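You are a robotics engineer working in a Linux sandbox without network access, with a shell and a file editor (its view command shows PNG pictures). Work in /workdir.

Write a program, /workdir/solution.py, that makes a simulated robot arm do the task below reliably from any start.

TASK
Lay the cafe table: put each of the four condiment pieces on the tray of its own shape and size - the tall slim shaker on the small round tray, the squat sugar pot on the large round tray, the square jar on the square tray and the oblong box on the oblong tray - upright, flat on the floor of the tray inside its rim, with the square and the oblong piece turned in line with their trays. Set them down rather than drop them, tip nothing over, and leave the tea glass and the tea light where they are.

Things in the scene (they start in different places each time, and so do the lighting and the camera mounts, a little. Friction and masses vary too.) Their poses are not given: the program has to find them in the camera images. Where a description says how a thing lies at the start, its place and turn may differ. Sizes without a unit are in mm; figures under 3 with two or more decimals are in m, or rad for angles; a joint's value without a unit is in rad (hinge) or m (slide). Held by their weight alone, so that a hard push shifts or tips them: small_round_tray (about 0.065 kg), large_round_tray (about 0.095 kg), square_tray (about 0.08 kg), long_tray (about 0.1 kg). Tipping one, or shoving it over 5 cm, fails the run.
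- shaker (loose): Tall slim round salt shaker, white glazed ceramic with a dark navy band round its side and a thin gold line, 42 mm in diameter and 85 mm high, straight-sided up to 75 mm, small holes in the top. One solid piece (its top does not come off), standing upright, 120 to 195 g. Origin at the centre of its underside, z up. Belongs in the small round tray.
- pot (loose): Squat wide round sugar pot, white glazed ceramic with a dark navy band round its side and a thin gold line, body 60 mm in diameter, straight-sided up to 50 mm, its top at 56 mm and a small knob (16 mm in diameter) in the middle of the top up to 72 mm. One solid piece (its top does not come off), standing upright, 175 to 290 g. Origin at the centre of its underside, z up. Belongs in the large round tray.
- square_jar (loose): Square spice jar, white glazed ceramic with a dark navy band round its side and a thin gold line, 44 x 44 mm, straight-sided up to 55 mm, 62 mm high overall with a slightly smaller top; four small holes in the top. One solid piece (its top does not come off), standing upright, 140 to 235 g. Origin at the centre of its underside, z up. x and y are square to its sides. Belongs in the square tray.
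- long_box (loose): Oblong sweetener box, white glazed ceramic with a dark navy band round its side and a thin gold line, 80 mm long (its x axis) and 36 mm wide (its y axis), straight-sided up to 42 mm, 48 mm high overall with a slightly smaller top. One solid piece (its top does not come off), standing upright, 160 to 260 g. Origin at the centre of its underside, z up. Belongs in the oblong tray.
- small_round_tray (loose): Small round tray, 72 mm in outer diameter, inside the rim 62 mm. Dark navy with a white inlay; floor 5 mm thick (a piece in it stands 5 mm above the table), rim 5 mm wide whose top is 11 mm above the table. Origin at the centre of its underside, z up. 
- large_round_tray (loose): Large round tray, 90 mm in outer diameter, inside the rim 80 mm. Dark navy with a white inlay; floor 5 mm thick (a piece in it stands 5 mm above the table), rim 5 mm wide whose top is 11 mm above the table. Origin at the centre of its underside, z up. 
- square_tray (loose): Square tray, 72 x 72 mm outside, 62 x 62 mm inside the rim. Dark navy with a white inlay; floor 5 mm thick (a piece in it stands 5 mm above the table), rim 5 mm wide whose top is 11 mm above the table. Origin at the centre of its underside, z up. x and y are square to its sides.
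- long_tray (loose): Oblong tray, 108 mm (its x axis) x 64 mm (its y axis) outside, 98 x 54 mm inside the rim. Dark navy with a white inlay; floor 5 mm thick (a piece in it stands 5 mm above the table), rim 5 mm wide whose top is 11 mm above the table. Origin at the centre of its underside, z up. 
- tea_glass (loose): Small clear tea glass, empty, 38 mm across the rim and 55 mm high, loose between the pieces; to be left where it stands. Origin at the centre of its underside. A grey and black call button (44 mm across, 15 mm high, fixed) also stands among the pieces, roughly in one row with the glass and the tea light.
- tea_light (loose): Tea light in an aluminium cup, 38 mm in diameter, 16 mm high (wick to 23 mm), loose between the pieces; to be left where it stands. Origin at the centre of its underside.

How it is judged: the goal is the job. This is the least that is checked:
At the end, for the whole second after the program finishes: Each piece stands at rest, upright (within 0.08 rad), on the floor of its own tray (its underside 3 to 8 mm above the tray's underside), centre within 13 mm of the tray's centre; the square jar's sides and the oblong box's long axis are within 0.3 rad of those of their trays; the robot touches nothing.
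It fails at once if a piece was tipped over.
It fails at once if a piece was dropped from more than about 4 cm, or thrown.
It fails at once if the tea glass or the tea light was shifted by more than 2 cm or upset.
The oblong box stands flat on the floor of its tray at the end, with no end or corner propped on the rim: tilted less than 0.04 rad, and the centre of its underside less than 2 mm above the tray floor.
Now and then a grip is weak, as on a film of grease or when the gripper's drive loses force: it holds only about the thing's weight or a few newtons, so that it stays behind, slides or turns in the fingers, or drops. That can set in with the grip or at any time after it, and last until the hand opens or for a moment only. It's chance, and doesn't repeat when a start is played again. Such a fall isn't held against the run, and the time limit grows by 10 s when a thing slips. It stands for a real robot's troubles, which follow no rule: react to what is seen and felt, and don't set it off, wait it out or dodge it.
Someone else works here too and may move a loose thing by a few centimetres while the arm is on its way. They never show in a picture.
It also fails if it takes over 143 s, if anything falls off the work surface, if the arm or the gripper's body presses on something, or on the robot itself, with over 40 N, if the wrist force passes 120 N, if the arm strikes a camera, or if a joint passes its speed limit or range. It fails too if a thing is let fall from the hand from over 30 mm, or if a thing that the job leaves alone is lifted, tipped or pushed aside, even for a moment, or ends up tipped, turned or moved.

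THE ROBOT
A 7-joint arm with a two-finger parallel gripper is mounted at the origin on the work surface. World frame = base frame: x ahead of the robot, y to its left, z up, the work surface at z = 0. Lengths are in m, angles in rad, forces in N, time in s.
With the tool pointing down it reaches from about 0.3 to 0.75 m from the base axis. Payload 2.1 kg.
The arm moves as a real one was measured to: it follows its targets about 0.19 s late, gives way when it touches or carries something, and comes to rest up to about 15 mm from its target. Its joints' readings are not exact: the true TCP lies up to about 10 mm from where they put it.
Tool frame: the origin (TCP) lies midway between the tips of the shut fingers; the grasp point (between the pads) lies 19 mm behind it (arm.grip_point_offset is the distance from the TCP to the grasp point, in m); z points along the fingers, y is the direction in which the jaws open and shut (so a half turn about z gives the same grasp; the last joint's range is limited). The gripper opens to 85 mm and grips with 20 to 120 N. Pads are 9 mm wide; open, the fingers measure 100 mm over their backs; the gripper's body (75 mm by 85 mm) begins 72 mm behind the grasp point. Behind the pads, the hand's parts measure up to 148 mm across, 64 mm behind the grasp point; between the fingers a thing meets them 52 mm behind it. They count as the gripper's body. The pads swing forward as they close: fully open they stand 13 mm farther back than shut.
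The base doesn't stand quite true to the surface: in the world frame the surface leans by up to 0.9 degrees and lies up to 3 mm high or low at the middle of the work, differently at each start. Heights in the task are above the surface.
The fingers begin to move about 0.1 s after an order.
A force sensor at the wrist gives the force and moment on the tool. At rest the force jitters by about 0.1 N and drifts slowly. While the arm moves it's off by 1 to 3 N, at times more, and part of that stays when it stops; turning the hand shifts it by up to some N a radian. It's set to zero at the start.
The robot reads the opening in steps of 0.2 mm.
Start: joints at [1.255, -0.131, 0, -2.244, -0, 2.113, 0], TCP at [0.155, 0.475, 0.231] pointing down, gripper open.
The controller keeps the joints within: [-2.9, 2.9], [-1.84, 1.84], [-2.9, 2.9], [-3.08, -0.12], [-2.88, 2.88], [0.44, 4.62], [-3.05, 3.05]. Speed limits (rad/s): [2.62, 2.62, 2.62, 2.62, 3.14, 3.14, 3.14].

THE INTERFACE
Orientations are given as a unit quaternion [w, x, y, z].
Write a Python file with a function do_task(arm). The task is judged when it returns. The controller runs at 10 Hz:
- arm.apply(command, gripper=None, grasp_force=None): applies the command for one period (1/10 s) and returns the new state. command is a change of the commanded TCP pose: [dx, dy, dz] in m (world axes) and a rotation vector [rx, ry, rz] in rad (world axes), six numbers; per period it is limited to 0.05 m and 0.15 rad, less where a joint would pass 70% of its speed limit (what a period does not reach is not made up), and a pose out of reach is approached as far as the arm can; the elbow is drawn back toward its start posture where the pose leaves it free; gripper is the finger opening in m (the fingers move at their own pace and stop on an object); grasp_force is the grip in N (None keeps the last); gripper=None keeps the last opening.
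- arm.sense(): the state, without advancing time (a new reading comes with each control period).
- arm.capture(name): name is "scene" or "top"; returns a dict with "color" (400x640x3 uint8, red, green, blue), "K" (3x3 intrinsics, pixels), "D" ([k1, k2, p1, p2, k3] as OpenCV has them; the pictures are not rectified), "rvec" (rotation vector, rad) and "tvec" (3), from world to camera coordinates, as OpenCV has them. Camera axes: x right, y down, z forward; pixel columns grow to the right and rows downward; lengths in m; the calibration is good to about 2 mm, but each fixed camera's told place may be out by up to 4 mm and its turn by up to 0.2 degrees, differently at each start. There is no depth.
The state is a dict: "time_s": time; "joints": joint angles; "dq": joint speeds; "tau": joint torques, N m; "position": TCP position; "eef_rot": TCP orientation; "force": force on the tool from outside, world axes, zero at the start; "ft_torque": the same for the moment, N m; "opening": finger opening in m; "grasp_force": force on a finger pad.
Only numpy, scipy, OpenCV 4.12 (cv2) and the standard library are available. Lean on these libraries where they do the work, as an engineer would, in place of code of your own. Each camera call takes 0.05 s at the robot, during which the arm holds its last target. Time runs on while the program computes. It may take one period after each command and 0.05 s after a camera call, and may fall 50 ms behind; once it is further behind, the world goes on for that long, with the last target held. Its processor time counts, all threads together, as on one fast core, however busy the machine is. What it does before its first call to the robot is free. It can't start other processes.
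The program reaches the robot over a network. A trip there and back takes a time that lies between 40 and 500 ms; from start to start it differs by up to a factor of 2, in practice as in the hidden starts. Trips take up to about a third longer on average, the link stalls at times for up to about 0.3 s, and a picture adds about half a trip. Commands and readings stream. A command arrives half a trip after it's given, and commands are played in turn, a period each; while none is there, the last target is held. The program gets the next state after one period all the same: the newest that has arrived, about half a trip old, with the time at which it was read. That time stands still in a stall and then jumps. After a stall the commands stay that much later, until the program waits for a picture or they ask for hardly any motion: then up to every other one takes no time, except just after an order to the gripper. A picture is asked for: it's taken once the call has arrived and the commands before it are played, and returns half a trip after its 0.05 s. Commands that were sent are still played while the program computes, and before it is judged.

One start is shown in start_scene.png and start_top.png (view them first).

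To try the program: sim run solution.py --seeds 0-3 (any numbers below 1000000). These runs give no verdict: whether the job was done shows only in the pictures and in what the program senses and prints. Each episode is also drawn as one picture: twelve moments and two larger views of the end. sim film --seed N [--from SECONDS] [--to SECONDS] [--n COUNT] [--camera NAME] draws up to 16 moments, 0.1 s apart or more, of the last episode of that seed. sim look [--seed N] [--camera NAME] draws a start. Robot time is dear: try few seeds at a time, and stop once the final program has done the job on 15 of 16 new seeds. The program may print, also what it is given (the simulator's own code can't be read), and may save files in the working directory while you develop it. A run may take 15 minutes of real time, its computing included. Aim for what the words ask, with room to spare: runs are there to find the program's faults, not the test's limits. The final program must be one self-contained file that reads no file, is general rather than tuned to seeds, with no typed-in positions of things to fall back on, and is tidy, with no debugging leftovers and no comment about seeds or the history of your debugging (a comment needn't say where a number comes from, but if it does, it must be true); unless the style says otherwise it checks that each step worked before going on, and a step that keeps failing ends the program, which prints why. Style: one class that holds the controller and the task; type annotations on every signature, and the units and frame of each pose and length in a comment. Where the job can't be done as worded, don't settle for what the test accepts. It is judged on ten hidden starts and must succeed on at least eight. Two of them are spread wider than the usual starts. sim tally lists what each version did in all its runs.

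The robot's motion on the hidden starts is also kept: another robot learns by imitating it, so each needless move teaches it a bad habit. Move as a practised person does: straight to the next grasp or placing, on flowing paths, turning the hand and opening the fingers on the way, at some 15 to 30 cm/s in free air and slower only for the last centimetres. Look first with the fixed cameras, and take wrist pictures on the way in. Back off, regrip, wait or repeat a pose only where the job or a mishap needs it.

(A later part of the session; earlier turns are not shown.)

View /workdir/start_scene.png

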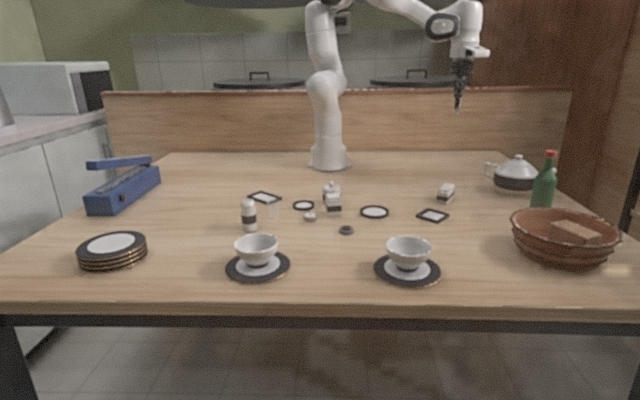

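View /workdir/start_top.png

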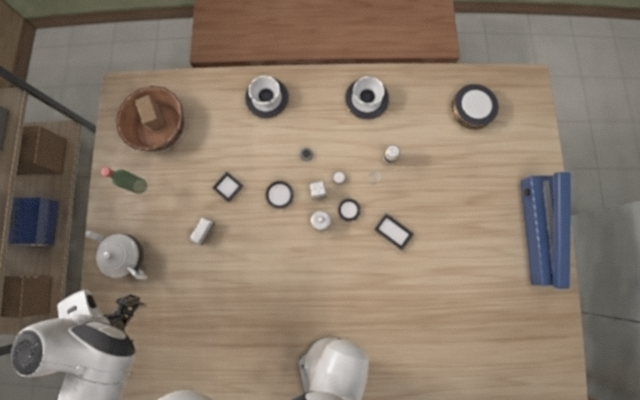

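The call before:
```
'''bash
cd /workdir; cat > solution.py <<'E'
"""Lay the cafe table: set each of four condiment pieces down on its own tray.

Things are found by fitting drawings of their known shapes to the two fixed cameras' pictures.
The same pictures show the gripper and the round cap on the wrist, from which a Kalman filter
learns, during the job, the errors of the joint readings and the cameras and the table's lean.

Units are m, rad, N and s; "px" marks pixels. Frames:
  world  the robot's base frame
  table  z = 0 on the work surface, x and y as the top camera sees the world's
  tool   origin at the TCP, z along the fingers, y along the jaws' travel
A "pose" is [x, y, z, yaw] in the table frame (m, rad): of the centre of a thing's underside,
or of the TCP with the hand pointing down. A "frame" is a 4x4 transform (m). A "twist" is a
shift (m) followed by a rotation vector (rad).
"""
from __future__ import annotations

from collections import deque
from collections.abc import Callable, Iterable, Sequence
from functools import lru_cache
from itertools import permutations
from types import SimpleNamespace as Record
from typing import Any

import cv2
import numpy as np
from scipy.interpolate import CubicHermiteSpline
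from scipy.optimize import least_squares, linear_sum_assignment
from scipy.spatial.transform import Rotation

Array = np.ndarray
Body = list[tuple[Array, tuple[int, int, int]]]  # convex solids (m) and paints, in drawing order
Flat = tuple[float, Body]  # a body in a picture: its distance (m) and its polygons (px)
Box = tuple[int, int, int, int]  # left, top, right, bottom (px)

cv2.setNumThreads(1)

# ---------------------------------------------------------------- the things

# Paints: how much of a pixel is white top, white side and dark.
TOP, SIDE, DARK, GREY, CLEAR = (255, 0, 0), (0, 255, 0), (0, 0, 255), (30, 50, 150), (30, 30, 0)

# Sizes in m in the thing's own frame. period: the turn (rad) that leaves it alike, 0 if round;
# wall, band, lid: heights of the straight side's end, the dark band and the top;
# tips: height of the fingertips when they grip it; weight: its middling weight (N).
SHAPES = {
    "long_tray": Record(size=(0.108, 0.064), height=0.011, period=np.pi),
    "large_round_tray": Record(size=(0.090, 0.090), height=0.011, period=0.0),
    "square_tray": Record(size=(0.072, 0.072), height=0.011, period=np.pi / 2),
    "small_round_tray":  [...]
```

        return np.r_[misfit(view, box, fixed + flats), 2 * count * steps / spread]

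    ones = np.ones(len(steps))
    result = least_squares(residual, 0 * ones, lambda count: slopes(residual, count, ones),
                           loss="soft_l1", max_nfev=7, ftol=5e-3, x_scale=3.0)
    # Neighbouring pixels err together, so about four of them count as one.
    covariance = 4 * np.linalg.inv(result.jac.T @ result.jac + 1e-6 * np.diag(ones))
    return result.x * steps, covariance * np.outer(steps, steps)


def fit_pose(view: Record, name: str, pose: Array, others: list[Body]) -> tuple[Array, Array]:
    """A thing's pose refined in a view, and the standard deviations of its x and y (m)."""
    free = np.eye(4)[[0, 1, 3] if SHAPES[name].period else [0, 1]]
    steps = free @ (0.004 if view.name == "scene" else 0.0015, 0.0015, 0, 0.07)
    change, covariance = fit(view, lambda change: [standing(name, pose + change @ free)], others,
                             steps, free @ (0.02, 0.02, 0, 0.4))
    return pose + change @ free, np.sqrt(np.diag(covariance)[:2])


def agreement(view: Record, bodies: list[Body], others: list[Body]) -> tuple[float, float]:
    """Whether bodies (table frame) are there, from 1 (yes) to -1 (no); and the share in sight."""
    flats = [flatten(view, body) for body in bodies]
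    box = bounds(view, corners_of(flats), 3)
    fixed = flats_in(view, box, others)
    present, absent, alone, empty = (expected(view, box, draw(view, box, group)) / NOISE
                                     for group in (fixed + flats, fixed, flats, []))
    picture, seen = crop(view.features, box) / NOISE, crop(view.seen, box)[..., None]
    gain = np.sum(seen * ((picture - absent) ** 2 - (picture - present) ** 2))
    energy = np.sum(seen * (present - absent) ** 2) + 1e-6
    return gain / energy, energy / (np.sum((alone - empty) ** 2) + 1e-6)


def best_match(view: Record, name: str, near: Array, places: Array, others: list[Body]) -> Array:
    """The pose, at one of the places (table frame, m) round `near`, that best explains a view."""
    yaws = near[3] + np.arange(0, SHAPES[name].period - 0.01, np.pi / 10) if SHAPES[name].period else near[3:]
    flats = [flatten(view, standing(name, np.r_[near[:3], yaw])) for yaw in yaws]
    middle = np.array([0, 0, near[2] + SHAPES[name].height / 2])
    origin, pixels = project(view, near[:3] * (1, 1, 0) + middle), project(view, places + middle)
    corners = corners_of(flats)
    stencil = tuple(np.r_[corners.min(axis=0) - 2, corners.max(axis=0) + 4].astype(int))
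    box = bounds(view, pixels, np.abs(corners - origin).max() + 6)
    fixed = flats_in(view, box, others)
    in_front = draw(view, box, [flat for flat in fixed if flat[0] < flats[0][0]]).sum(axis=2)
    seen = crop(view.seen, box) * np.clip(1 - in_front, 0, 1)
    unexplained = crop(view.features, box) - expected(view, box, draw(view, box, fixed))
    unexplained = (seen[..., None] * unexplained / NOISE).astype(np.float32)
    lookup = (pixels - origin + stencil[:2] - box[:2]).astype(np.float32)[None]
    scores = []
    for flat in flats:
        template = (draw(view, stencil, [flat]) @ (COLOURS[view.name] - WOOD) / NOISE).astype(np.float32)
        score = (2 * cv2.matchTemplate(unexplained, template, cv2.TM_CCORR)
                 - cv2.matchTemplate(seen, np.sum(template ** 2, axis=2), cv2.TM_CCORR))
        scores.append(cv2.remap(score, lookup, None, cv2.INTER_LINEAR)[0])
    turn, place = np.unravel_index(np.argmax(scores), np.shape(scores))
    return np.r_[places[place, :2], near[2], yaws[turn]]


def white_blobs(view: Record) -> list[Array]:
    """The convex outlines (px) of the white things in a view."""
    white = cv2.GaussianBlur(view.features[..., 1], (0, 0), 0.7) > 0.17
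    contours, _ = cv2.findContours(white.astype(np.uint8), cv2.RETR_EXTERNAL, cv2.CHAIN_APPROX_NONE)
    hulls = [cv2.convexHull(contour)[:, 0] for contour in contours]
    return [hull for hull in hulls if cv2.contourArea(hull) > 30]


def hide(view: Record, points: Array) -> None:
    """Mark as unseen what a convex solid (table frame, m) covers in a view."""
    cv2.fillConvexPoly(view.seen, cv2.convexHull(np.rint(project(view, points)).astype(np.int32)), 0)


def hide_crockery(top: Record, scene: Record) -> None:
    """Mark as unseen the cups beyond the work area, their saucers, and what they cover."""
    for blob in white_blobs(top):
        rim = back_project(top, blob, CROCKERY_HEIGHT)
        width = np.ptp(rim[:, 1])
        centre = np.array([rim[:, 0].max() - width / 2, rim[:, 1].min() + width / 2, 0.0])
        if centre[0] > WORK_AREA[1, 0] - 0.02 and 0.07 < width < 0.16:
            hide(top, centre + outline((1.7 * width,) * 2, 0, 0))
            hide(scene, centre + np.vstack([outline((width + 0.012,) * 2, 0, z)
                                            for z in (0, CROCKERY_HEIGHT)]))


def hide_arm(view: Record, links: Array) -> None:
    """Mark as unseen what the arm, with these link frames (table frame), covers from above."""
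    # Balls along the arm: link, centre in its frame (m), radius (m).
    balls = ((0, (0, 0, -0.3), 0.12), (1, (0, 0, 0), 0.13), (3, (0, 0, 0), 0.12),
             (4, (0, 0, -0.25), 0.075), (4, (0, 0.07, -0.08), 0.065), (4, (0, 0.035, 0), 0.095),
             (6, (0, 0, -0.04), 0.05), (7, (0.03, 0, -0.21), 0.075), (7, (0, 0, -0.09), 0.075))
    rings = [transform(links[link], np.array(centre)) + outline((2.2 * radius,) * 2, 0, 0)
             for link, centre, radius in balls]
    for pair in zip(rings, rings[1:]):
        hide(view, np.vstack(pair))


def identify(top: Record) -> dict[str, Array]:
    """Rough poses of the trays, the pieces and the tea light, from the white blobs seen above."""
    names = TRAYS + PIECES + ("tea_light",)
    blobs = [blob for blob in white_blobs(top)
             if in_work_area(back_project(top, blob.mean(axis=0), 0.03)[0])]
    if len(blobs) < len(names):
        return {}
    costs, poses = np.zeros((len(blobs), len(names))), {}
    for row, blob in enumerate(blobs):
        box = bounds(top, np.array([cv2.minEnclosingCircle(blob)[0]]), 22)
        bare = np.sum(misfit(top, box, []) ** 2)
        for column, name in enumerate(names):
            edge = back_project(top, blob, 0.8 * SHAPES[name].height)[:, :2].astype(np.float32)
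            centre, (width, length), angle = cv2.minAreaRect(edge)
            pose = poses[row, column] = np.r_[centre, 0, np.radians(angle + 90 * (length > width))]
            costs[row, column] = np.sum(misfit(top, box, [flatten(top, standing(name, pose))]) ** 2) - bare
    return {names[column]: poses[row, column] for row, column in zip(*linear_sum_assignment(costs))}


def glass_evidence(view: Record, places: Array, others: list[Body]) -> Array:
    """How much each place (table frame, m) looks like the glass: faintly blue, ringed from above."""
    pixels = project(view, places + (0, 0, SHAPES["tea_glass"].height / 2))
    box = bounds(view, pixels, 12)
    covered = cv2.dilate(draw(view, box, flats_in(view, box, others)).sum(axis=2), np.ones((3, 3)))
    free = crop(view.seen, box) * (covered < 0.05)
    brightness, blueness = cv2.split(crop(view.features, box))
    grain = cv2.blur(free * np.clip(blueness, -0.03, 0.03), (61, 1)) / (cv2.blur(free, (61, 1)) + 1e-3)
    width = int(0.035 / pixel_size(view, places.mean(axis=0))) | 1
    size = (width, width if view.name == "top" else int(1.7 * width) | 1)
    patch = cv2.getStructuringElement(cv2.MORPH_ELLIPSE, size).astype(np.float32)
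    evidence = cv2.filter2D(free * np.clip(blueness - grain, -0.05, 0.05), -1, patch / patch.sum())
    if view.name == "top":
        lines = free * np.clip(cv2.medianBlur(brightness, 5) - brightness, -0.04, 0.04)
        ring = cv2.circle(np.zeros_like(patch), (width // 2,) * 2, width // 2, 1.0)
        evidence += cv2.filter2D(lines, -1, ring / ring.sum())
    return cv2.remap(evidence, (pixels - box[:2]).astype(np.float32)[None], None, cv2.INTER_LINEAR)[0]


def find_dark_disc(view: Record, rim: Array) -> tuple[Array, float]:
    """The shift (px) that lays a rim (px) on a dark disc's edge, and the contrast across it."""
    outward = rim - rim.mean(axis=0)
    outward /= np.linalg.norm(outward, axis=1, keepdims=True)
    best = np.zeros(2)
    for pitch in (1.0, 0.125):
        shifts = best + pitch * np.mgrid[-9:10, -9:10].reshape(2, -1).T
        inner, outer = (cv2.remap(view.grey, (shifts[:, None] + rim + side * outward).astype(np.float32),
                                  None, cv2.INTER_CUBIC) for side in (-1.0, 1.0))
        contrast = np.tanh(2 * (outer - inner) / (outer + inner + 1)).mean(axis=1)
        best = shifts[contrast.argmax()]
    return best, contrast.max()


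class TableLayer:
    """The arm's controller and the task of laying the table."""

    def __init__(self, arm: Any) -> None:
        self.arm = arm
        self.state: dict[str, Any] = arm.sense()
        # What is known of the cameras, the arm and the things.
        self.cameras: dict[str, Record] = {}
        self.errors = np.zeros(len(ERROR_SPREAD))
        self.covariance = np.diag(ERROR_SPREAD ** 2)
        self.poses: dict[str, Array] = {}  # of all things that are not in the hand
        self.lost: set[str] = set()  # things that are no longer where self.poses has them
        self.unchecked: set[str] = set()  # pieces not seen since they were let go
        self.load: Record | None = None  # the piece in the hand
        self.cap_sightings = 0
        # The controller.
        self.joints: Array = self.state["joints"].copy()  # rad, where the arm is meant to be
        self.command = link_frames(self.joints)[7]  # world frame of the last target sent
        self.pose = pose_of(self.command)  # where the hand is meant to be
        self.offset = twist(downward(self.pose), self.command)  # twist, table frame to readings
        self.trim = np.zeros(6)  # world twist that cancels what tracking error is left
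        self.rubbing = np.zeros(7)  # the way each joint last moved, from -1 to 1
        self.trail = deque([self.command] * 7, maxlen=7)  # the latest world frames aimed for
        self.opening = MAX_OPENING  # m, as last ordered

    # ------------------------------------------------------------ calibration

    def camera_error(self, name: str, errors: Array) -> Array:
        """The motion (world frame) that takes a camera from its told place to its true one."""
        centre, error = self.cameras[name].centre, errors[CAMERA_ERROR[name]]
        return rigid(centre + error[:3], error[3:]) @ rigid(-centre)

    def table_frame(self, errors: Array) -> Array:
        """The table frame in the world."""
        height, *lean = errors[TABLE_ERROR]
        middle = np.r_[WORK_AREA.mean(axis=0), 0]
        surface = rigid(middle + (0, 0, height), (*lean, 0)) @ rigid(-middle)
        return self.camera_error("top", errors) @ surface

    def aimed(self, view: Record, errors: Array | None = None) -> Record:
        """A view with the frame from table to camera that the given, or the learnt, errors imply."""
        errors = self.errors if errors is None else errors
        true = self.cameras[view.name].told @ np.linalg.inv(self.camera_error(view.name, errors))
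        return Record(**{**vars(view), "frame": true @ self.table_frame(errors)})

    def links(self, joints: Array, errors: Array | None = None) -> Array:
        """The true link and tool frames (table frame) when the joints read these angles (rad)."""
        errors = self.errors if errors is None else errors
        return np.linalg.inv(self.table_frame(errors)) @ link_frames(joints + errors[JOINT_ERROR])

    def learn(self, view: Record, point: Callable[[Array], Array], shift: Array, noise: Array) -> None:
        """Kalman update: a point (table frame, m, a function of the errors) shows `shift` (px)
        off its predicted place, with a covariance of `noise` (px^2). Outliers are ignored."""
        gradient = slopes(lambda errors: project(self.aimed(view, errors), point(errors))[0],
                          self.errors, 0.1 * ERROR_SPREAD)
        total = gradient @ self.covariance @ gradient.T + noise
        if shift @ np.linalg.solve(total, shift) < 25:
            gain = self.covariance @ gradient.T @ np.linalg.inv(total)
            self.errors = self.errors + gain @ shift
            self.covariance = self.covariance - gain @ total @ gain.T

    def learn_from_bodies(self, view: Record, bodies: list[Body], others: list[Body],
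                          point: Callable[[Array], Array], doubt: float, box: Box | None = None) -> None:
        """Learn from where bodies round a point show in a view, to within `doubt` (m) at best."""
        view, centre = self.aimed(view), point(self.errors)
        axes, pixel = view.frame[:2, :3], pixel_size(view, centre)
        shift, covariance = fit(view, lambda shift: [placed(rigid(shift @ axes), body) for body in bodies],
                                others, np.full(2, pixel / 2), np.full(2, 0.03), box)
        self.learn(view, point, project(view, centre + shift @ axes)[0] - project(view, centre)[0],
                   (covariance + doubt ** 2 * np.eye(2)) / pixel ** 2)

    def learn_from_tray(self, top: Record, scene: Record, name: str) -> None:
        """Learn from where the scene camera shows a tray that the top camera has located."""
        z = SHAPES[name].height
        pixel = project(top, raised(self.poses[name], z)[:3])

        def point(errors: Array) -> Array:
            """The tray's centre (table frame, m)."""
            return back_project(self.aimed(top, errors), pixel, z)[0]

        body = standing(name, np.r_[point(self.errors)[:2], self.poses[name][2:]])
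        if agreement(self.aimed(scene), [body], self.things(name))[1] > 0.5:
            self.learn_from_bodies(scene, [body], self.things(name), point, 0.0006)

    def learn_from_gripper(self, scene: Record) -> None:
        """Learn from where the scene camera shows the gripper."""
        tool = self.links(scene.joints)[7]
        span = np.mgrid[-0.04:0.04:2j, -0.075:0.075:2j, -0.14:-0.02:2j].reshape(3, -1).T
        self.learn_from_bodies(
            scene, self.gripper(scene), self.things() + self.carried(scene),
            lambda errors: transform(self.links(scene.joints, errors)[7], HAND_CENTRE),
            0.001 + scene.smear, bounds(scene, project(self.aimed(scene), transform(tool, span)), 2))

    def learn_from_cap(self, top: Record) -> None:
        """Learn from where the top camera shows the cap on the wrist."""
        angles = np.arange(32) * np.pi / 16
        disc = CAP_RADIUS * np.c_[np.cos(angles), 0 * angles, np.sin(angles)]
        cap = self.links(top.joints)[5] @ rigid(CAP_CENTRE, (0, 0, -CAP_TILT))
        shift, contrast = find_dark_disc(top, project(self.aimed(top), transform(cap, disc)))
        if contrast > 0.25:
            doubt = (0.0008 + top.smear) / pixel_size(top, cap[:3, 3])
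            self.learn(top, lambda errors: transform(self.links(top.joints, errors)[5], np.array(CAP_CENTRE)),
                       shift, doubt ** 2 * np.eye(2))
            self.cap_sightings += 1

    # ------------------------------------------------------------ seeing

    def capture(self, name: str) -> Record:
        """Take a picture, and note how the arm stood at that moment."""
        before = self.arm.sense()
        picture = self.arm.capture(name)
        after = self.state = self.arm.sense()
        colour = picture["color"].astype(np.float32)
        if name not in self.cameras:
            told = rigid(picture["tvec"], picture["rvec"])
            camera = self.cameras[name] = Record(
                name=name, K=picture["K"], D=picture["D"], told=told, frame=told,
                centre=np.linalg.inv(told)[:3, 3], seen=np.ones(colour.shape[:2], np.float32),
                background=np.full((*colour.shape[:2], 2), WOOD, np.float32))
            camera.wood = wood_colour(camera, colour)
        # The picture is taken about midway between the two readings.
        span = max(after["time_s"] - before["time_s"], 1e-3)
        motion = CubicHermiteSpline([0, span], [before["joints"], after["joints"]], [before["dq"], after["dq"]])
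        joints, rates = motion(0.6 * span), motion(0.6 * span, 1)
        speed = np.linalg.norm(arm_jacobian(link_frames(joints))[:3] @ rates)
        camera = self.cameras[name]
        view = Record(**vars(camera), features=features(colour, camera.wood), joints=joints,
                      grey=cv2.cvtColor(colour, cv2.COLOR_RGB2GRAY), opening=after["opening"],
                      smear=0.15 * span * speed)  # m that the hand may be off, for doubt about the moment
        return self.aimed(view)

    def things(self, *left_out: str) -> list[Body]:
        """How the things on the table look (table frame, m)."""
        return [standing(name, pose) for name, pose in self.poses.items()
                if name not in left_out and name not in self.lost and name != "tea_glass"]

    def gripper(self, view: Record) -> list[Body]:
        """How the gripper looks in a view (table frame, m)."""
        tool = self.links(view.joints)[7]
        return [placed(tool, body) for body in hand_model(view.opening)]

    def carried(self, view: Record, change: Sequence[float] = (0.0, 0.0, 0.0)) -> list[Body]:
        """How the load looks (table frame, m) with a change of its `along`, `drop` and `tilt`."""
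        if not self.load:
            return []
        along, drop, tilt = np.add((self.load.along, self.load.drop, self.load.tilt), change)
        pivot = SHAPES[self.load.name].lid / 2
        in_tool = rigid((along, 0, drop - pivot), (0, tilt, 0)) @ downward(np.array([0, 0, pivot, 0]))
        return [placed(self.links(view.joints)[7] @ in_tool, thing_model(self.load.name))]

    def survey(self) -> None:
        """Find everything on the table, and bring the two cameras into line."""
        for _ in range(ATTEMPTS):
            top = self.capture("top")
            self.poses = identify(top)
            if self.poses:
                break
        else:
            raise RuntimeError("the top camera does not show all the pieces and trays")
        scene = self.capture("scene")
        hide_crockery(top, scene)
        for name in TRAYS:
            self.poses[name] = fit_pose(top, name, self.poses[name], self.things(name))[0]
        for name in TRAYS:
            self.learn_from_tray(top, scene, name)
        first, top, scene = top, self.aimed(top), self.aimed(scene)
        for name, pose in self.poses.items():
            pose[:2] = back_project(top, project(first, pose[:3]), 0)[0, :2]
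        self.tell_look_alikes_apart(top, scene)
        for name in PIECES:
            self.poses[name] = fit_pose(top, name, self.poses[name], self.things(name))[0]
        self.poses["button"] = best_match(top, "button", self.poses["tea_light"], self.free_places(), self.things())
        places = self.free_places()
        evidence = sum(glass_evidence(view, places, self.things()) for view in (top, scene))
        self.poses["tea_glass"] = np.r_[places[evidence.argmax()], 0]
        for name in TRAYS + PIECES:
            if agreement(top, [standing(name, self.poses[name])], self.things(name))[0] < PRESENT / 2:
                raise RuntimeError(f"nothing in the top picture looks like the {name}")
        for view in (top, scene):
            box = (0, 0, *view.seen.shape[::-1])
            covered = np.zeros_like(view.seen, np.uint8)
            for flat in flats_in(view, box, self.things()):
                cv2.fillConvexPoly(covered, cv2.convexHull(corners_of([flat]).astype(np.int32)), 1)
            view.background[:] = view.features
            view.background[cv2.dilate(covered, np.ones((7, 7))) > 0] = WOOD

    def tell_look_alikes_apart(self, top: Record, scene: Record) -> None:
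        """Give the three small white things the names that best explain both views."""
        rest, blobs = self.things(*LOOK_ALIKES), {name: self.poses[name] for name in LOOK_ALIKES}
        options = {}
        for blob, pose in blobs.items():
            pixel = project(top, raised(pose, 0.8 * SHAPES[blob].height)[:3])
            for name in LOOK_ALIKES:
                options[name, blob] = np.r_[back_project(top, pixel, 0.8 * SHAPES[name].height)[0, :2], pose[2:]]
        spots = [(view, box, flats_in(view, box, rest)) for view in (top, scene) for pose in blobs.values()
                 for box in [bounds(view, project(view, pose[:3] + [(0, 0, 0), (0, 0, 0.085)]), 12)]]

        def cost(order: Sequence[str]) -> float:
            """The misfit when the look-alikes stand on the blobs in this order."""
            bodies = [standing(name, options[name, blob]) for name, blob in zip(LOOK_ALIKES, order)]
            return sum(np.sum(misfit(view, box, fixed + flats_in(view, box, bodies)) ** 2)
                       for view, box, fixed in spots)

        for name, blob in zip(LOOK_ALIKES, min(permutations(LOOK_ALIKES), key=cost)):
            self.poses[name] = options[name, blob]

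    def free_places(self) -> Array:
        """Places in the work area (table frame, m) where nothing known stands."""
        places = grid(*WORK_AREA, 0.005)
        free = in_work_area(places)
        for name, pose in self.poses.items():
            free &= np.linalg.norm(places - pose[:3], axis=1) > SHAPES[name].size[1] / 2 + 0.018
        return places[free]

    def support_height(self, name: str, pose: Array) -> float:
        """The height (table frame, m) of what a thing at a pose stands on."""
        on_tray = any(np.linalg.norm(pose[:2] - self.poses[tray][:2]) < SHAPES[tray].size[1] / 2
                      for tray in TRAYS)
        return TRAY_FLOOR if name in PIECES and on_tray else 0.0

    def track(self, view: Record, name: str, closely: bool, reach: float = 0.08) -> bool:
        """Check a thing against a view, seeking it within `reach` (m). True if it has moved."""
        view, known = self.aimed(view), self.poses[name]
        others = self.things(name) + (self.gripper(view) + self.carried(view) if view.name == "scene" else [])
        match, in_sight = agreement(view, [standing(name, known)], others)
        doubted = name in self.lost or name in self.unchecked
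        if in_sight < (0.2 if closely else 0.7) or (match > 0.65 and not closely and not doubted):
            return False
        pose, spread = fit_pose(view, name, known, others)
        match, in_sight = agreement(view, [standing(name, pose)], others)
        if match < 0.65:
            places = grid(known[:2] - reach, known[:2] + reach, max(0.003, reach / 60))
            guess = best_match(view, name, known, places, others)
            found = fit_pose(view, name, raised(guess, self.support_height(name, guess)), others)
            found_match, found_in_sight = agreement(view, [standing(name, found[0])], others)
            if found_match * found_in_sight > match * in_sight + 0.1:
                (pose, spread), match, in_sight = found, found_match, found_in_sight
        doubt = np.hypot(spread, (0.002, 0.001) if view.name == "scene" else 0.0008)
        moved = np.linalg.norm((pose - known)[:2] / doubt) > 3.5
        if match < (PRESENT if moved or doubted else PRESENT / 2) or (moved and doubt.max() > 0.004):
            self.lost.add(name)
            return False
        if moved or (doubted and view.name == "top"):
            self.poses[name] = raised(pose, self.support_height(name, pose))
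        self.lost.discard(name)
        self.unchecked.discard(name)
        return moved

    def look_from_above(self) -> Record:
        """Take a top picture: learn from the cap, and check the things that the arm leaves in sight."""
        top = self.capture("top")
        self.learn_from_cap(top)
        top.seen = top.seen.copy()
        hide_arm(top, self.links(top.joints))
        for name in TRAYS + PIECES + ("tea_light",):
            if name in self.poses:
                self.track(top, name, closely=False)
        return top

    def look_from_the_side(self, name: str) -> bool:
        """Take a scene picture on the way down to a thing. True if it is where it was thought to be."""
        scene = self.capture("scene")
        if not self.cap_sightings:
            self.learn_from_cap(self.capture("top"))
        self.learn_from_gripper(scene)
        if self.load:
            self.inspect_load(self.aimed(scene))
        return not self.track(scene, name, closely=True) and name not in self.lost

    def inspect_load(self, scene: Record) -> None:
        """See whether the load has slid down or turned between the fingers."""
        others = self.things() + self.gripper(scene)
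        change, _ = fit(scene, lambda change: self.carried(scene, change), others,
                        np.array([0.002, 0.0015, 0.08]), np.array([0.002, 0.02, 0.1]))
        if change[1] > 0.004 or abs(change[2]) > 0.12:
            self.load.along += change[0]
            self.load.drop += change[1]
            self.load.tilt += change[2]
            print(f"the {self.load.name} has shifted in the fingers")

    def find_again(self, name: str) -> None:
        """Move the arm out of the top camera's way, and seek a thing there."""
        for reach in (0.08, 0.16, 0.3):
            self.travel(self.lookout(name, reach))
            top = self.look_from_above()
            self.lost.add(name)
            self.track(top, name, closely=True, reach=reach)
            if name not in self.lost:
                return
        raise RuntimeError(f"the {name} is nowhere to be seen standing")

    def lookout(self, name: str, reach: float) -> Array:
        """The nearest hand pose that bares the table round a thing for about `reach` (m)."""
        view = self.aimed(self.cameras["top"])
        ring = self.poses[name][:3] + outline((2 * reach,) * 2, 0, 0)
        box, height = bounds(view, project(view, ring), 0), max(self.pose[2], self.cruise_height())
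        candidates = [np.array([radius * np.cos(bearing), radius * np.sin(bearing), height, self.pose[3]])
                      for radius in (0.36, 0.48) for bearing in np.arange(-0.9, 1.0, 0.15)
                      if abs(self.pose[3] - bearing) < WRIST_RANGE + 0.3]

        def cost(pose: Array) -> float:
            """The way there (m), plus a charge for what the arm would still cover."""
            view.seen = np.ones_like(view.seen)
            hide_arm(view, self.links(solve_joints(self.joints, downward(pose), 5)))
            return np.linalg.norm(pose - self.pose) + 2 * (1 - crop(view.seen, box).mean())

        return min([raised(self.pose, height)] + candidates, key=cost)

    # ------------------------------------------------------------ moving

    def step(self, pose: Array, pace: Array, in_contact: bool = False) -> None:
        """Steer for one period toward a hand pose that is changing at `pace` (m/s, rad/s)."""
        links = link_frames(self.joints)
        self.offset += 0.4 * (twist(self.links(self.joints)[7], links[7]) - self.offset)
        aim = displaced(downward(pose), self.offset)
        jacobian, flange = arm_jacobian(links), arm_jacobian(links, FLANGE)
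        inverse = np.linalg.pinv(jacobian, 0.01)
        swing = (inverse @ jacobian - np.eye(7)) @ (ELBOW_RETURN * self.joints)
        joints = solve_joints(self.joints + swing, aim, 2)
        # Lead the aim by as much as damping, friction and load would hold the arm back.
        self.rubbing = np.clip(self.rubbing + (joints - self.joints) / 0.002, -1, 1)
        spring = np.diag(JOINT_SPRING) + flange.T * FLANGE_SPRING @ flange
        damper = np.diag(JOINT_DAMPER) + flange.T * FLANGE_DAMPER @ flange
        weight = SHAPES[self.load.name].weight if self.load and not in_contact else 0.0
        torque = (LEAD * damper @ inverse @ np.r_[pace[:3], 0, 0, pace[3]] + FRICTION * self.rubbing
                  + STEADY_LOAD + weight * jacobian[2])
        if np.linalg.norm(pace[:2]) > 0.1:
            self.trim *= 0.8
        elif not in_contact:
            self.trim = np.clip(self.trim + GAIN * self.tracking_error(), -0.004 / TWIST_SCALE * 3, 0.004 / TWIST_SCALE * 3)
        move = twist(self.command, displaced(aim, jacobian @ np.linalg.solve(spring, torque) + self.trim))
        move /= max(1.0, np.linalg.norm(move[:3]) / 0.049, np.linalg.norm(move[3:]) / 0.148)
        self.state = self.arm.apply(move, gripper=self.opening, grasp_force=GRIP_FORCE)
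        self.command, self.joints, self.pose = displaced(self.command, move), joints, pose
        self.trail.append(aim)

    def tracking_error(self) -> Array:
        """The world twist from the hand to the nearest point of its recent path, which the
        link's delay does not affect."""
        hand = link_frames(self.state["joints"])[7]
        errors = np.array([twist(hand, aim) for aim in self.trail]) * TWIST_SCALE
        legs = np.diff(errors, axis=0)
        along = -np.sum(errors[:-1] * legs, axis=1) / (np.sum(legs ** 2, axis=1) + 1e-12)
        nearest = errors[:-1] + np.clip(along, 0, 1)[:, None] * legs
        return nearest[np.linalg.norm(nearest, axis=1).argmin()] / TWIST_SCALE

    def follow(self, path: Array, stop: Callable[[], bool] = bool) -> bool:
        """Go through hand poses, one per period. False if `stop` ended it early."""
        padded = np.vstack([self.pose, path])
        paces = np.vstack([(padded[2:] - padded[:-2]) / (2 * PERIOD), np.zeros(4)])
        for pose, pace in zip(path, paces):
            self.step(pose, pace)
            if stop():
                return False
        return True

    def hold(self, in_contact: bool = False) -> None:
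        """Stay for one period."""
        self.step(self.pose, np.zeros(4), in_contact)

    def hand_pose(self) -> Array:
        """Where the hand truly is."""
        pose = pose_of(self.links(self.state["joints"])[7])
        return np.r_[pose[:3], self.pose[3] + wrap(pose[3] - self.pose[3], 2 * np.pi)]

    def cruise_height(self) -> float:
        """The least TCP height (table frame, m) for travel, which clears the glass wherever it is."""
        return SHAPES["tea_glass"].height + HEADROOM + (self.load.drop if self.load else 0.0)

    def travel(self, goal: Array, opening: float | None = None) -> bool:
        """Rise, cross and sink to a hand pose in one arc, setting the fingers to an opening (m)
        on the way. False if the load was lost."""
        start, shift = self.pose, (goal - self.pose) * (1, 1, 0, 1)
        distance = np.linalg.norm(shift[:2])
        across = progress(max(distance, abs(shift[3]) * TRAVEL_SPEED / TURN_SPEED), TRAVEL_SPEED, 6)
        line = start + across[:, None] * shift
        parts = hand_parts(max(self.state["opening"], opening or 0.0), self.load)
        parts[0, 2] = tip_setback(min(self.state["opening"], opening or 1.0))
        peak = max(start[2], goal[2], passing_height(line, parts, self.poses, 0.04).max() + HEADROOM,
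                   self.cruise_height() if distance > 0.06 else 0.0)
        floor = np.minimum(passing_height(line, parts, self.poses, 0.016) + HEADROOM / 2, peak)
        # A piece that stays behind must be clear of the fingers before they move off.
        clear = SHAPES[self.load.name].height if self.load else 0.0
        floor = np.where(across < 0.5, np.maximum(floor, min(clear, peak)), np.maximum(floor, goal[2]))
        away = np.linalg.norm(shift * (1, 1, 0, 0.05)) * np.minimum(across, 1 - across) > 0.003
        up, down = progress(peak - start[2], RISE_SPEED, 4), progress(peak - goal[2], RISE_SPEED, 5)
        # Cross as early, and then sink as early, as the things underneath allow.
        for wait in range(len(up) + 1):
            length = max(wait + len(across), len(up)) + len(down)
            height = start[2] + (peak - start[2]) * delayed(up, 0, length)
            if (height[wait:wait + len(across)] > floor - 1e-6)[away].all():
                break
        for sink in range(max(0, wait + len(across) - len(down), len(up) - len(down)), length - len(down) + 1):
            heights = height - (peak - goal[2]) * delayed(down, sink, length)
            if (heights[wait:wait + len(across)] > floor - 1e-6)[away].all():
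                break
        path = start + delayed(across, wait, length)[:, None] * shift
        path[:, 2] = heights
        path = path[:max(wait + len(across), sink + len(down))]

        def attend() -> bool:
            """Set the fingers once they are up; tell whether the load is gone."""
            if opening and self.pose[2] >= floor[0]:
                self.opening = opening
            return self.load_lost()

        arrived = self.follow(path, attend)
        self.opening = opening or self.opening
        return arrived

    def load_lost(self) -> bool:
        """Whether the fingers have shut on nothing where there should be a piece."""
        return bool(self.load) and self.state["opening"] < 0.010

    def descent(self, goal: Array, slow: float) -> Array:
        """Hand poses straight down to a goal, lining up first and creeping the last `slow` (m)."""
        shift = (goal - self.pose) * (1, 1, 0, 1)
        across = progress(np.linalg.norm(shift * (1, 1, 0, 0.1)), 0.1, 3)
        fast, creep = progress(self.pose[2] - goal[2] - slow, APPROACH_SPEED, 4), progress(slow, TOUCH_SPEED, 2)
        wait = len(across) - 3
        onset = wait + len(fast) - 2
        length = onset + len(creep)
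        path = self.pose + delayed(across, 0, length)[:, None] * shift
        path[:, 2] -= (self.pose[2] - goal[2] - slow) * delayed(fast, wait, length) + slow * delayed(creep, onset, length)
        return path

    def rise(self, z: float) -> None:
        """Go straight up to a TCP height (table frame, m)."""
        climb = max(z - self.pose[2], 0.0)
        self.follow(self.pose + progress(climb, RISE_SPEED, 4)[:, None] * (0, 0, climb, 0))

    # ------------------------------------------------------------ the task

    def seat(self, name: str) -> Array:
        """The pose that a piece is to have."""
        return raised(self.poses[TRAY_OF[name]], TRAY_FLOOR)

    def seated(self, name: str) -> bool:
        """Whether a piece stands inside its tray's rim with room to spare."""
        shape, tray = SHAPES[name], SHAPES[TRAY_OF[name]]
        local = pose_of(np.linalg.inv(upright(self.seat(name))) @ upright(self.poses[name]))
        local[3] = wrap(local[3], shape.period)
        edge = transform(upright(local), outline(shape.size, shape.period, 0))[:, :2]
        extent = np.abs(edge).max(axis=0) if shape.period else np.linalg.norm(edge, axis=1).max()
        return bool(np.all(extent < np.array(tray.size) / 2 - TRAY_RIM - 0.001))

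    def plan(self, waiting: Sequence[str]) -> tuple[str, float, float]:
        """The piece to fetch next and the hand's yaws (rad) to take it and to set it down, such
        that the whole remaining job is short and keeps clear of things."""

        @lru_cache(maxsize=None)
        def options(name: str, done: frozenset[str]) -> tuple[Array, Array, Array]:
            """Hand poses to take and to set down a piece, and the cost (m) of each pair."""
            poses = {other: self.seat(other) if other in done else pose for other, pose in self.poses.items()
                     if other not in (name, TRAY_OF[name])}
            takes, puts = hand_poses(name, self.poses[name]), hand_poses(name, self.seat(name))
            return takes, puts, (crowding(takes, hand_parts(jaw_opening(name, GRIP_PLAY)), poses)[:, None]
                                 + crowding(puts, hand_parts(jaw_opening(name, RELEASE_PLAY)), poses)
                                 + 0.12 * np.abs(takes[:, 3:] - puts[:, 3])
                                 + 0.01 * np.abs(puts[:, 3]))

        plans = []
        for order in permutations(waiting):
            hand, total, steps = self.pose, 0.0, []
            for index, name in enumerate(order):
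                takes, puts, costs = options(name, frozenset(order[:index]))
                costs = costs + 0.08 * np.abs(takes[:, 3:] - hand[3])
                take, put = np.unravel_index(costs.argmin(), costs.shape)
                total += costs.min() + np.linalg.norm(takes[take, :2] - hand[:2])
                hand = puts[put]
                steps.append((name, takes[take, 3], hand[3]))
            plans.append((total, steps[0]))
        return min(plans)[1]

    def over(self, name: str, pose: Array, yaw: float, z: float) -> Array:
        """The hand pose at height z (table frame, m) that suits a piece at a pose, near a yaw (rad)."""
        yaw += wrap(pose[3] - yaw, SHAPES[name].period)
        along = self.load.along if self.load else 0.0
        return np.array([pose[0] - along * np.cos(yaw), pose[1] - along * np.sin(yaw), z, yaw])

    def take(self, name: str, yaw: float) -> bool:
        """Go to a piece and grip it with the hand near a yaw (rad). False if that failed."""
        shape, opening = SHAPES[name], jaw_opening(name, GRIP_PLAY)
        hover = self.poses[name][2] + shape.height + HOVER_OVER_PIECE - tip_setback(opening)
        self.travel(self.over(name, self.poses[name], yaw, hover), opening)
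        if not self.look_from_the_side(name):
            print(f"the {name} has been moved")
            return False
        goal = self.over(name, self.poses[name], yaw, self.poses[name][2] + grip_height(name))
        free = self.state["force"][2]
        if not self.follow(self.descent(goal, 0.003), lambda: self.state["force"][2] > free + 8):
            print(f"the fingers met something on the way down to the {name}")
            return self.back_off(name, hover)
        self.opening = 0.0
        self.hold()
        pose = self.poses.pop(name)
        self.look_from_above()
        for _ in range(12):
            self.hold(in_contact=True)
            if self.state["grasp_force"] > GRIP_FORCE / 2 or self.state["opening"] < shape.size[1] - 0.004:
                break
        if abs(self.state["opening"] - shape.size[1]) > 0.004:
            print(f"the fingers did not shut squarely on the {name}")
            self.poses[name] = pose
            self.let_go(opening)
            return self.back_off(name, hover)
        hand = self.hand_pose()
        along = (pose - hand)[:2] @ (np.cos(hand[3]), np.sin(hand[3]))
        self.load = Record(name=name, along=along, drop=hand[2] - pose[2], tilt=0.0, origin=pose)
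        return True

    def back_off(self, name: str, z: float) -> bool:
        """Give up a try on a piece: rise to a TCP height (table frame, m) and doubt its place."""
        self.rise(z)
        self.lost.add(name)
        return False

    def let_go(self, opening: float) -> None:
        """Open the fingers to an opening (m), looking over the table meanwhile."""
        self.opening = opening
        self.hold(in_contact=True)
        self.look_from_above()
        for _ in range(12):
            if self.state["opening"] > opening - 0.008:
                return
            self.hold(in_contact=True)
        raise RuntimeError("the fingers do not open")

    def set_down(self, yaw: float) -> bool:
        """Carry the load to its tray and stand it there, the hand near a yaw (rad). False if it slipped."""
        name, tray = self.load.name, TRAY_OF[self.load.name]
        for _ in range(ATTEMPTS):
            if tray in self.lost:
                self.find_again(tray)
            hover = TRAY_FLOOR + self.load.drop + HOVER_OVER_TRAY
            if not self.travel(self.over(name, self.seat(name), yaw, hover)):
                return self.note_slip()
            in_place = self.look_from_the_side(tray)
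            if self.load_lost():
                return self.note_slip()
            if not in_place:
                print(f"the {tray} has been moved")
                continue
            goal = self.over(name, self.seat(name), yaw, TRAY_FLOOR + self.load.drop)
            if self.touch_down(goal):
                self.release()
                return True
            if self.load_lost():
                return self.note_slip()
            print(f"the {name} did not come down on the floor of its tray")
            self.rise(hover)
        raise RuntimeError(f"the {name} could not be stood in its tray")

    def touch_down(self, goal: Array) -> bool:
        """Lower the load until it is borne. True if that is on its tray's floor, near a hand pose."""
        free = self.state["force"][2]

        def pressing() -> bool:
            """Whether the load is being pushed up plainly, or is gone."""
            return self.state["force"][2] > free + 6 or self.load_lost()

        self.follow(self.descent(raised(goal, goal[2] - 0.003), 0.011), pressing)
        for _ in range(15):
            if pressing() or (self.state["force"][2] > free + 1.5 and self.hand_speed() < 0.012):
                break
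            creep = np.array([0, 0, -0.015, 0])
            self.step(self.pose + creep * PERIOD, 0 * creep, in_contact=True)
        else:
            return False
        if self.hand_pose()[2] - goal[2] > 0.0035 and not self.load_lost():
            # Either the load has slid down in the fingers, or it rests on the rim.
            return self.look_from_the_side(TRAY_OF[self.load.name]) and np.linalg.norm((self.hand_pose() - goal)[:2]) < 0.005
        return not self.load_lost()

    def hand_speed(self) -> float:
        """How fast the TCP rises or sinks (m/s)."""
        return abs(arm_jacobian(link_frames(self.state["joints"]))[2] @ self.state["dq"])

    def release(self) -> None:
        """Stop pressing, and let go of the load where it stands."""
        load, hand = self.load, self.hand_pose()
        self.load, self.pose = None, raised(self.pose, hand[2])
        self.poses[load.name] = np.r_[transform(upright(hand), np.array([load.along, 0, 0]))[:2], TRAY_FLOOR, hand[3]]
        self.unchecked.add(load.name)
        self.let_go(jaw_opening(load.name, RELEASE_PLAY))

    def note_slip(self) -> bool:
        """Record that the load has left the hand about here. Always False."""
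        name, hand = self.load.name, self.hand_pose()
        print(f"the {name} slipped out of the fingers")
        self.load, self.poses[name] = None, raised(hand, 0.0)
        self.lost.add(name)
        return False

    def waiting(self) -> list[str]:
        """The pieces that are not on their trays, after seeking whatever has gone astray."""
        for name in TRAYS + PIECES:
            if name in self.lost:
                self.find_again(name)
        return [name for name in PIECES if not self.seated(name)]

    def finish(self) -> None:
        """Lift the hand clear, and check the pieces once more."""
        parts = hand_parts(self.opening)
        self.rise(passing_height(self.pose[None], parts, self.poses, 0.04)[0] + 0.03)
        scene = self.capture("scene")
        for name in PIECES:
            self.track(scene, name, closely=name in self.unchecked)

    def run(self) -> None:
        """Do the job."""
        self.survey()
        tries = dict.fromkeys(PIECES, 0)
        while waiting := self.waiting():
            name, take_yaw, put_yaw = self.plan(waiting)
            tries[name] += 1
            if tries[name] > ATTEMPTS + 2:
                raise RuntimeError(f"the {name} is still not on its tray after {tries[name] - 1} tries")
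            if self.take(name, take_yaw) and self.set_down(put_yaw) and len(waiting) == 1:
                self.finish()
        print("all four pieces stand on their trays")


LEAD, GAIN = 0.6, 0.2


def do_task(arm: Any) -> None:
    """Lay the table, or say why that could not be done."""
    try:
        TableLayer(arm).run()
    except RuntimeError as reason:
        print(f"stopped: {reason}")
E
cat > mock.py <<'E'
import solution as S, numpy as np, pickle, time
from ident4 import Jf,Mass,Kq,Dq,ik
from scipy.spatial.transform import Rotation as Ro
X=np.load('dyn.npy')
class Mock:
    def __init__(s,d,trip):
        s.d=d;s.q=d['s']['joints'].copy();s.v=np.zeros(7);s.qc=s.q.copy();s.T=S.link_frames(s.q)[7];s.h=trip/2;s.t=0;s.ts=0;s.kn=[(-1,s.qc)];s.hist=[(-1,s.q,s.v)];s.op=.085;s.free=0
    def adv(s,T):
        tt=[k[0] for k in s.kn[-12:]];CC=np.array([k[1] for k in s.kn[-12:]]);J=Jf(s.q,.107);M=Mass(s.q)+np.eye(7)*X[19];dt=.01
        K=np.diag(Kq)+J.T*np.repeat(X[14:16]*[100,10],3)@J;D=np.diag(Dq+X[20:27])+J.T*np.repeat(X[16:18]*[10,1],3)@J
        while s.ts<T-1e-9:
            s.ts+=dt;qd=np.array([np.interp(s.ts+.014,tt,CC[:,j]) for j in range(7)]);tau=K@(qd-s.q)-X[7:14];vn=s.v
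            for _ in range(3): vn=np.linalg.solve(M/dt+D+np.diag(X[:7]/np.sqrt(vn**2+.003**2)),M@s.v/dt+tau)
            s.v=vn;s.q=s.q+vn*dt
    def sense(s): return dict(time_s=s.ts,joints=s.q.copy(),dq=s.v.copy(),opening=s.op,force=np.zeros(3),grasp_force=50)
    def apply(s,m,gripper=None,grasp_force=None):
        s.T=S.displaced(s.T,m);a=max(s.t+s.h,s.kn[-1][0]);s.kn.append((a+1e-6,s.qc));s.qc=ik(s.qc,s.T[:3,3],s.T[:3,:3],.057,np.array([0,0,1,0,1,0,0]));s.kn.append((a+.1,s.qc));s.t+=.1;s.adv(s.t-s.h);return s.sense()
    def capture(s,n): s.t+=3*s.h+.05;s.adv(s.t-s.h);return s.d[n+'0']
if __name__=='__main__':
  np.set_printoptions(linewidth=200,suppress=True,precision=2)
  TL=[]
  for i in range(12):
    d=pickle.load(open(f'data/start{i}.pkl','rb'));t=S.TableLayer(Mock(d,.12));t0=time.process_time();t.survey();t1=time.process_time();p=t.plan(S.PIECES)
    print(i,round(t1-t0,2),round(time.process_time()-t1,2),p,t.poses['tea_glass'],t.poses['shaker']);TL.append((d,t.cameras,t.errors,t.poses))
  for S.LEAD,S.GAIN in [(0,0),(0,.2),(.4,.2),(.6,0),(.6,.12),(.6,.2),(.6,.3),(.8,.2),(1,.2)]:
    E=[];W=[];V=[]
    for i,(d,c,e,P) in enumerate(TL[:6]):
        m=Mock(d,.1+.02*i);t=S.TableLayer(m);t.cameras,t.errors,t.poses=c,e,dict(P)
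        for n in S.PIECES:
          for pose in (P[n],t.seat(n)):
            g=t.over(n,pose,t.pose[3]*.5,.09);t.travel(g);m.capture('top');t.state=m.sense();V.append(t.hand_speed());g[2]=.02;g[:2]+=np.random.RandomState(i).randn(2)*.002;w=[]
            t.follow(t.descent(g,.003),lambda:w.append(np.linalg.norm((t.hand_pose()-g)[:2])*(t.hand_pose()[2]<.065)) );t.hold();m.capture('top');t.hold()
            E.append(S.twist(S.downward(g),t.links(m.q)[7])*1e3);W.append(max(w)*1e3)
    print(S.LEAD,S.GAIN,np.sqrt(np.mean(np.square(E),0)),np.abs(E).max(0),np.mean(W).round(1),np.max(W).round(1),np.mean(V).round(3),round(m.t,1))
E
OPENBLAS_NUM_THREADS=1 python mock.py
```

```text
0 0.39 0.03 ('long_box', np.float64(-0.2332327071044914), np.float64(-0.7018308740404755)) [ 0.68 -0.15  0.    0.  ] [0.61 0.22 0.   1.54]
1 0.37 0.03 ('long_box', np.float64(-0.06155625370353035), np.float64(0.7373148127289986)) [0.52 0.22 0.   0.  ] [ 0.54 -0.3   0.    1.53]
2 0.37 0.03 ('square_jar', np.float64(1.3866009222169744), np.float64(1.7055362943193222)) [0.54 0.03 0.   0.  ] [ 0.67 -0.05  0.    1.59]
3 0.38 0.03 ('shaker', np.float64(1.2278821121980048), np.float64(1.2387428160184846)) [ 0.56 -0.22  0.    0.  ] [0.38 0.21 0.   0.7 ]
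4 0.44 0.03 ('shaker', np.float64(0.3851399652606432), np.float64(0.3257248413409755)) [0.51 0.15 0.   0.  ] [0.58 0.19 0.   2.48]
5 0.39 0.03 ('long_box', np.float64(1.7954274159276336), np.float64(0.007152285270918053)) [0.57 0.21 0.   0.  ] [ 0.4  -0.23  0.    1.46]
6 0.42 0.03 ('long_box', np.float64(1.976423188645649), np.float64(1.5564414590915716)) [0.55 0.21 0.   0.  ] [0.59 0.03 0.   1.67]
7 0.37 0.03 ('pot', np.float64(1.268449778767073), np.float64(1.26265014628218)) [0.56 0.05 0.   0.  ] [ 0.57 -0.33  0.    2.24]
8 0.39 0.03 ('square_jar', np.float64(0.8678995648179573), np.float64(0.7297381060205783)) [ 0.53 -0.16  0.    0.  ] [ 0.61 -0.21  0.    3.13]
9 0.4 0.03 ('long_box', np.float64(0.9410541987649915), np.float64(0.6660121384106887)) [0.52 0.04 0.   0.  ] [ 0.69 -0.07  0.    1.53]
10 0.38 0.03 ('pot', np.float64(1.3139157704813935), np.float64(1.3445825635345767)) [0.48 0.14 0.   0.  ] [0.46 0.01 0.   1.63]
11 0.37 0.03 ('square_jar', np.float64(0.5645680193616066), np.float64(0.6618112369610833)) [0.56 0.15 0.   0.  ] [ 0.57 -0.26  0.    1.6 ]
0 0 [2.78 1.35 3.34 5.97 3.68 1.66] [ 3.75  2.98  4.34 15.    7.66  4.4 ] 1.8 4.7 0.003 30.5
0 0.2 [3.11 1.38 3.91 4.49 6.29 3.12] [ 5.09  2.67  5.79 11.22 10.31  7.79] 2.7 4.8 0.006 30.5
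0.4 0.2 [2.53 1.26 3.93 3.9  5.34 2.97] [ 4.2   2.83  5.33  9.49 10.3   7.96] 2.7 4.9 0.003 30.5
0.6 0 [1.84 1.16 3.98 5.26 3.23 1.69] [ 2.6   2.67  4.86 13.38  6.68  4.23] 1.8 3.6 0.003 30.5
0.6 0.12 [1.98 1.17 4.16 4.11 4.39 2.35] [3.26 2.8  5.22 9.89 8.91 7.52] 2.3 4.1 0.003 30.5
0.6 0.2 [2.29 1.24 4.22 3.67 4.96 3.04] [4.23 3.02 5.52 8.95 9.82 8.18] 2.8 5.0 0.003 30.5
0.6 0.3 [2.81 1.31 4.21 3.45 5.49 4.72] [ 5.08  3.61  5.92 10.81 12.52  8.82] 3.5 6.2 0.004 30.5
0.8 0.2 [2.14 1.27 4.71 3.5  4.54 3.35] [ 4.12  3.22  6.76  8.63 10.11  8.39] 3.0 5.3 0.003 30.5
1 0.2 [2.21 1.39 5.27 3.39 4.05 3.82] [4.75 3.41 8.35 8.56 9.77 8.99] 3.4 6.0 0.002 30.5
```

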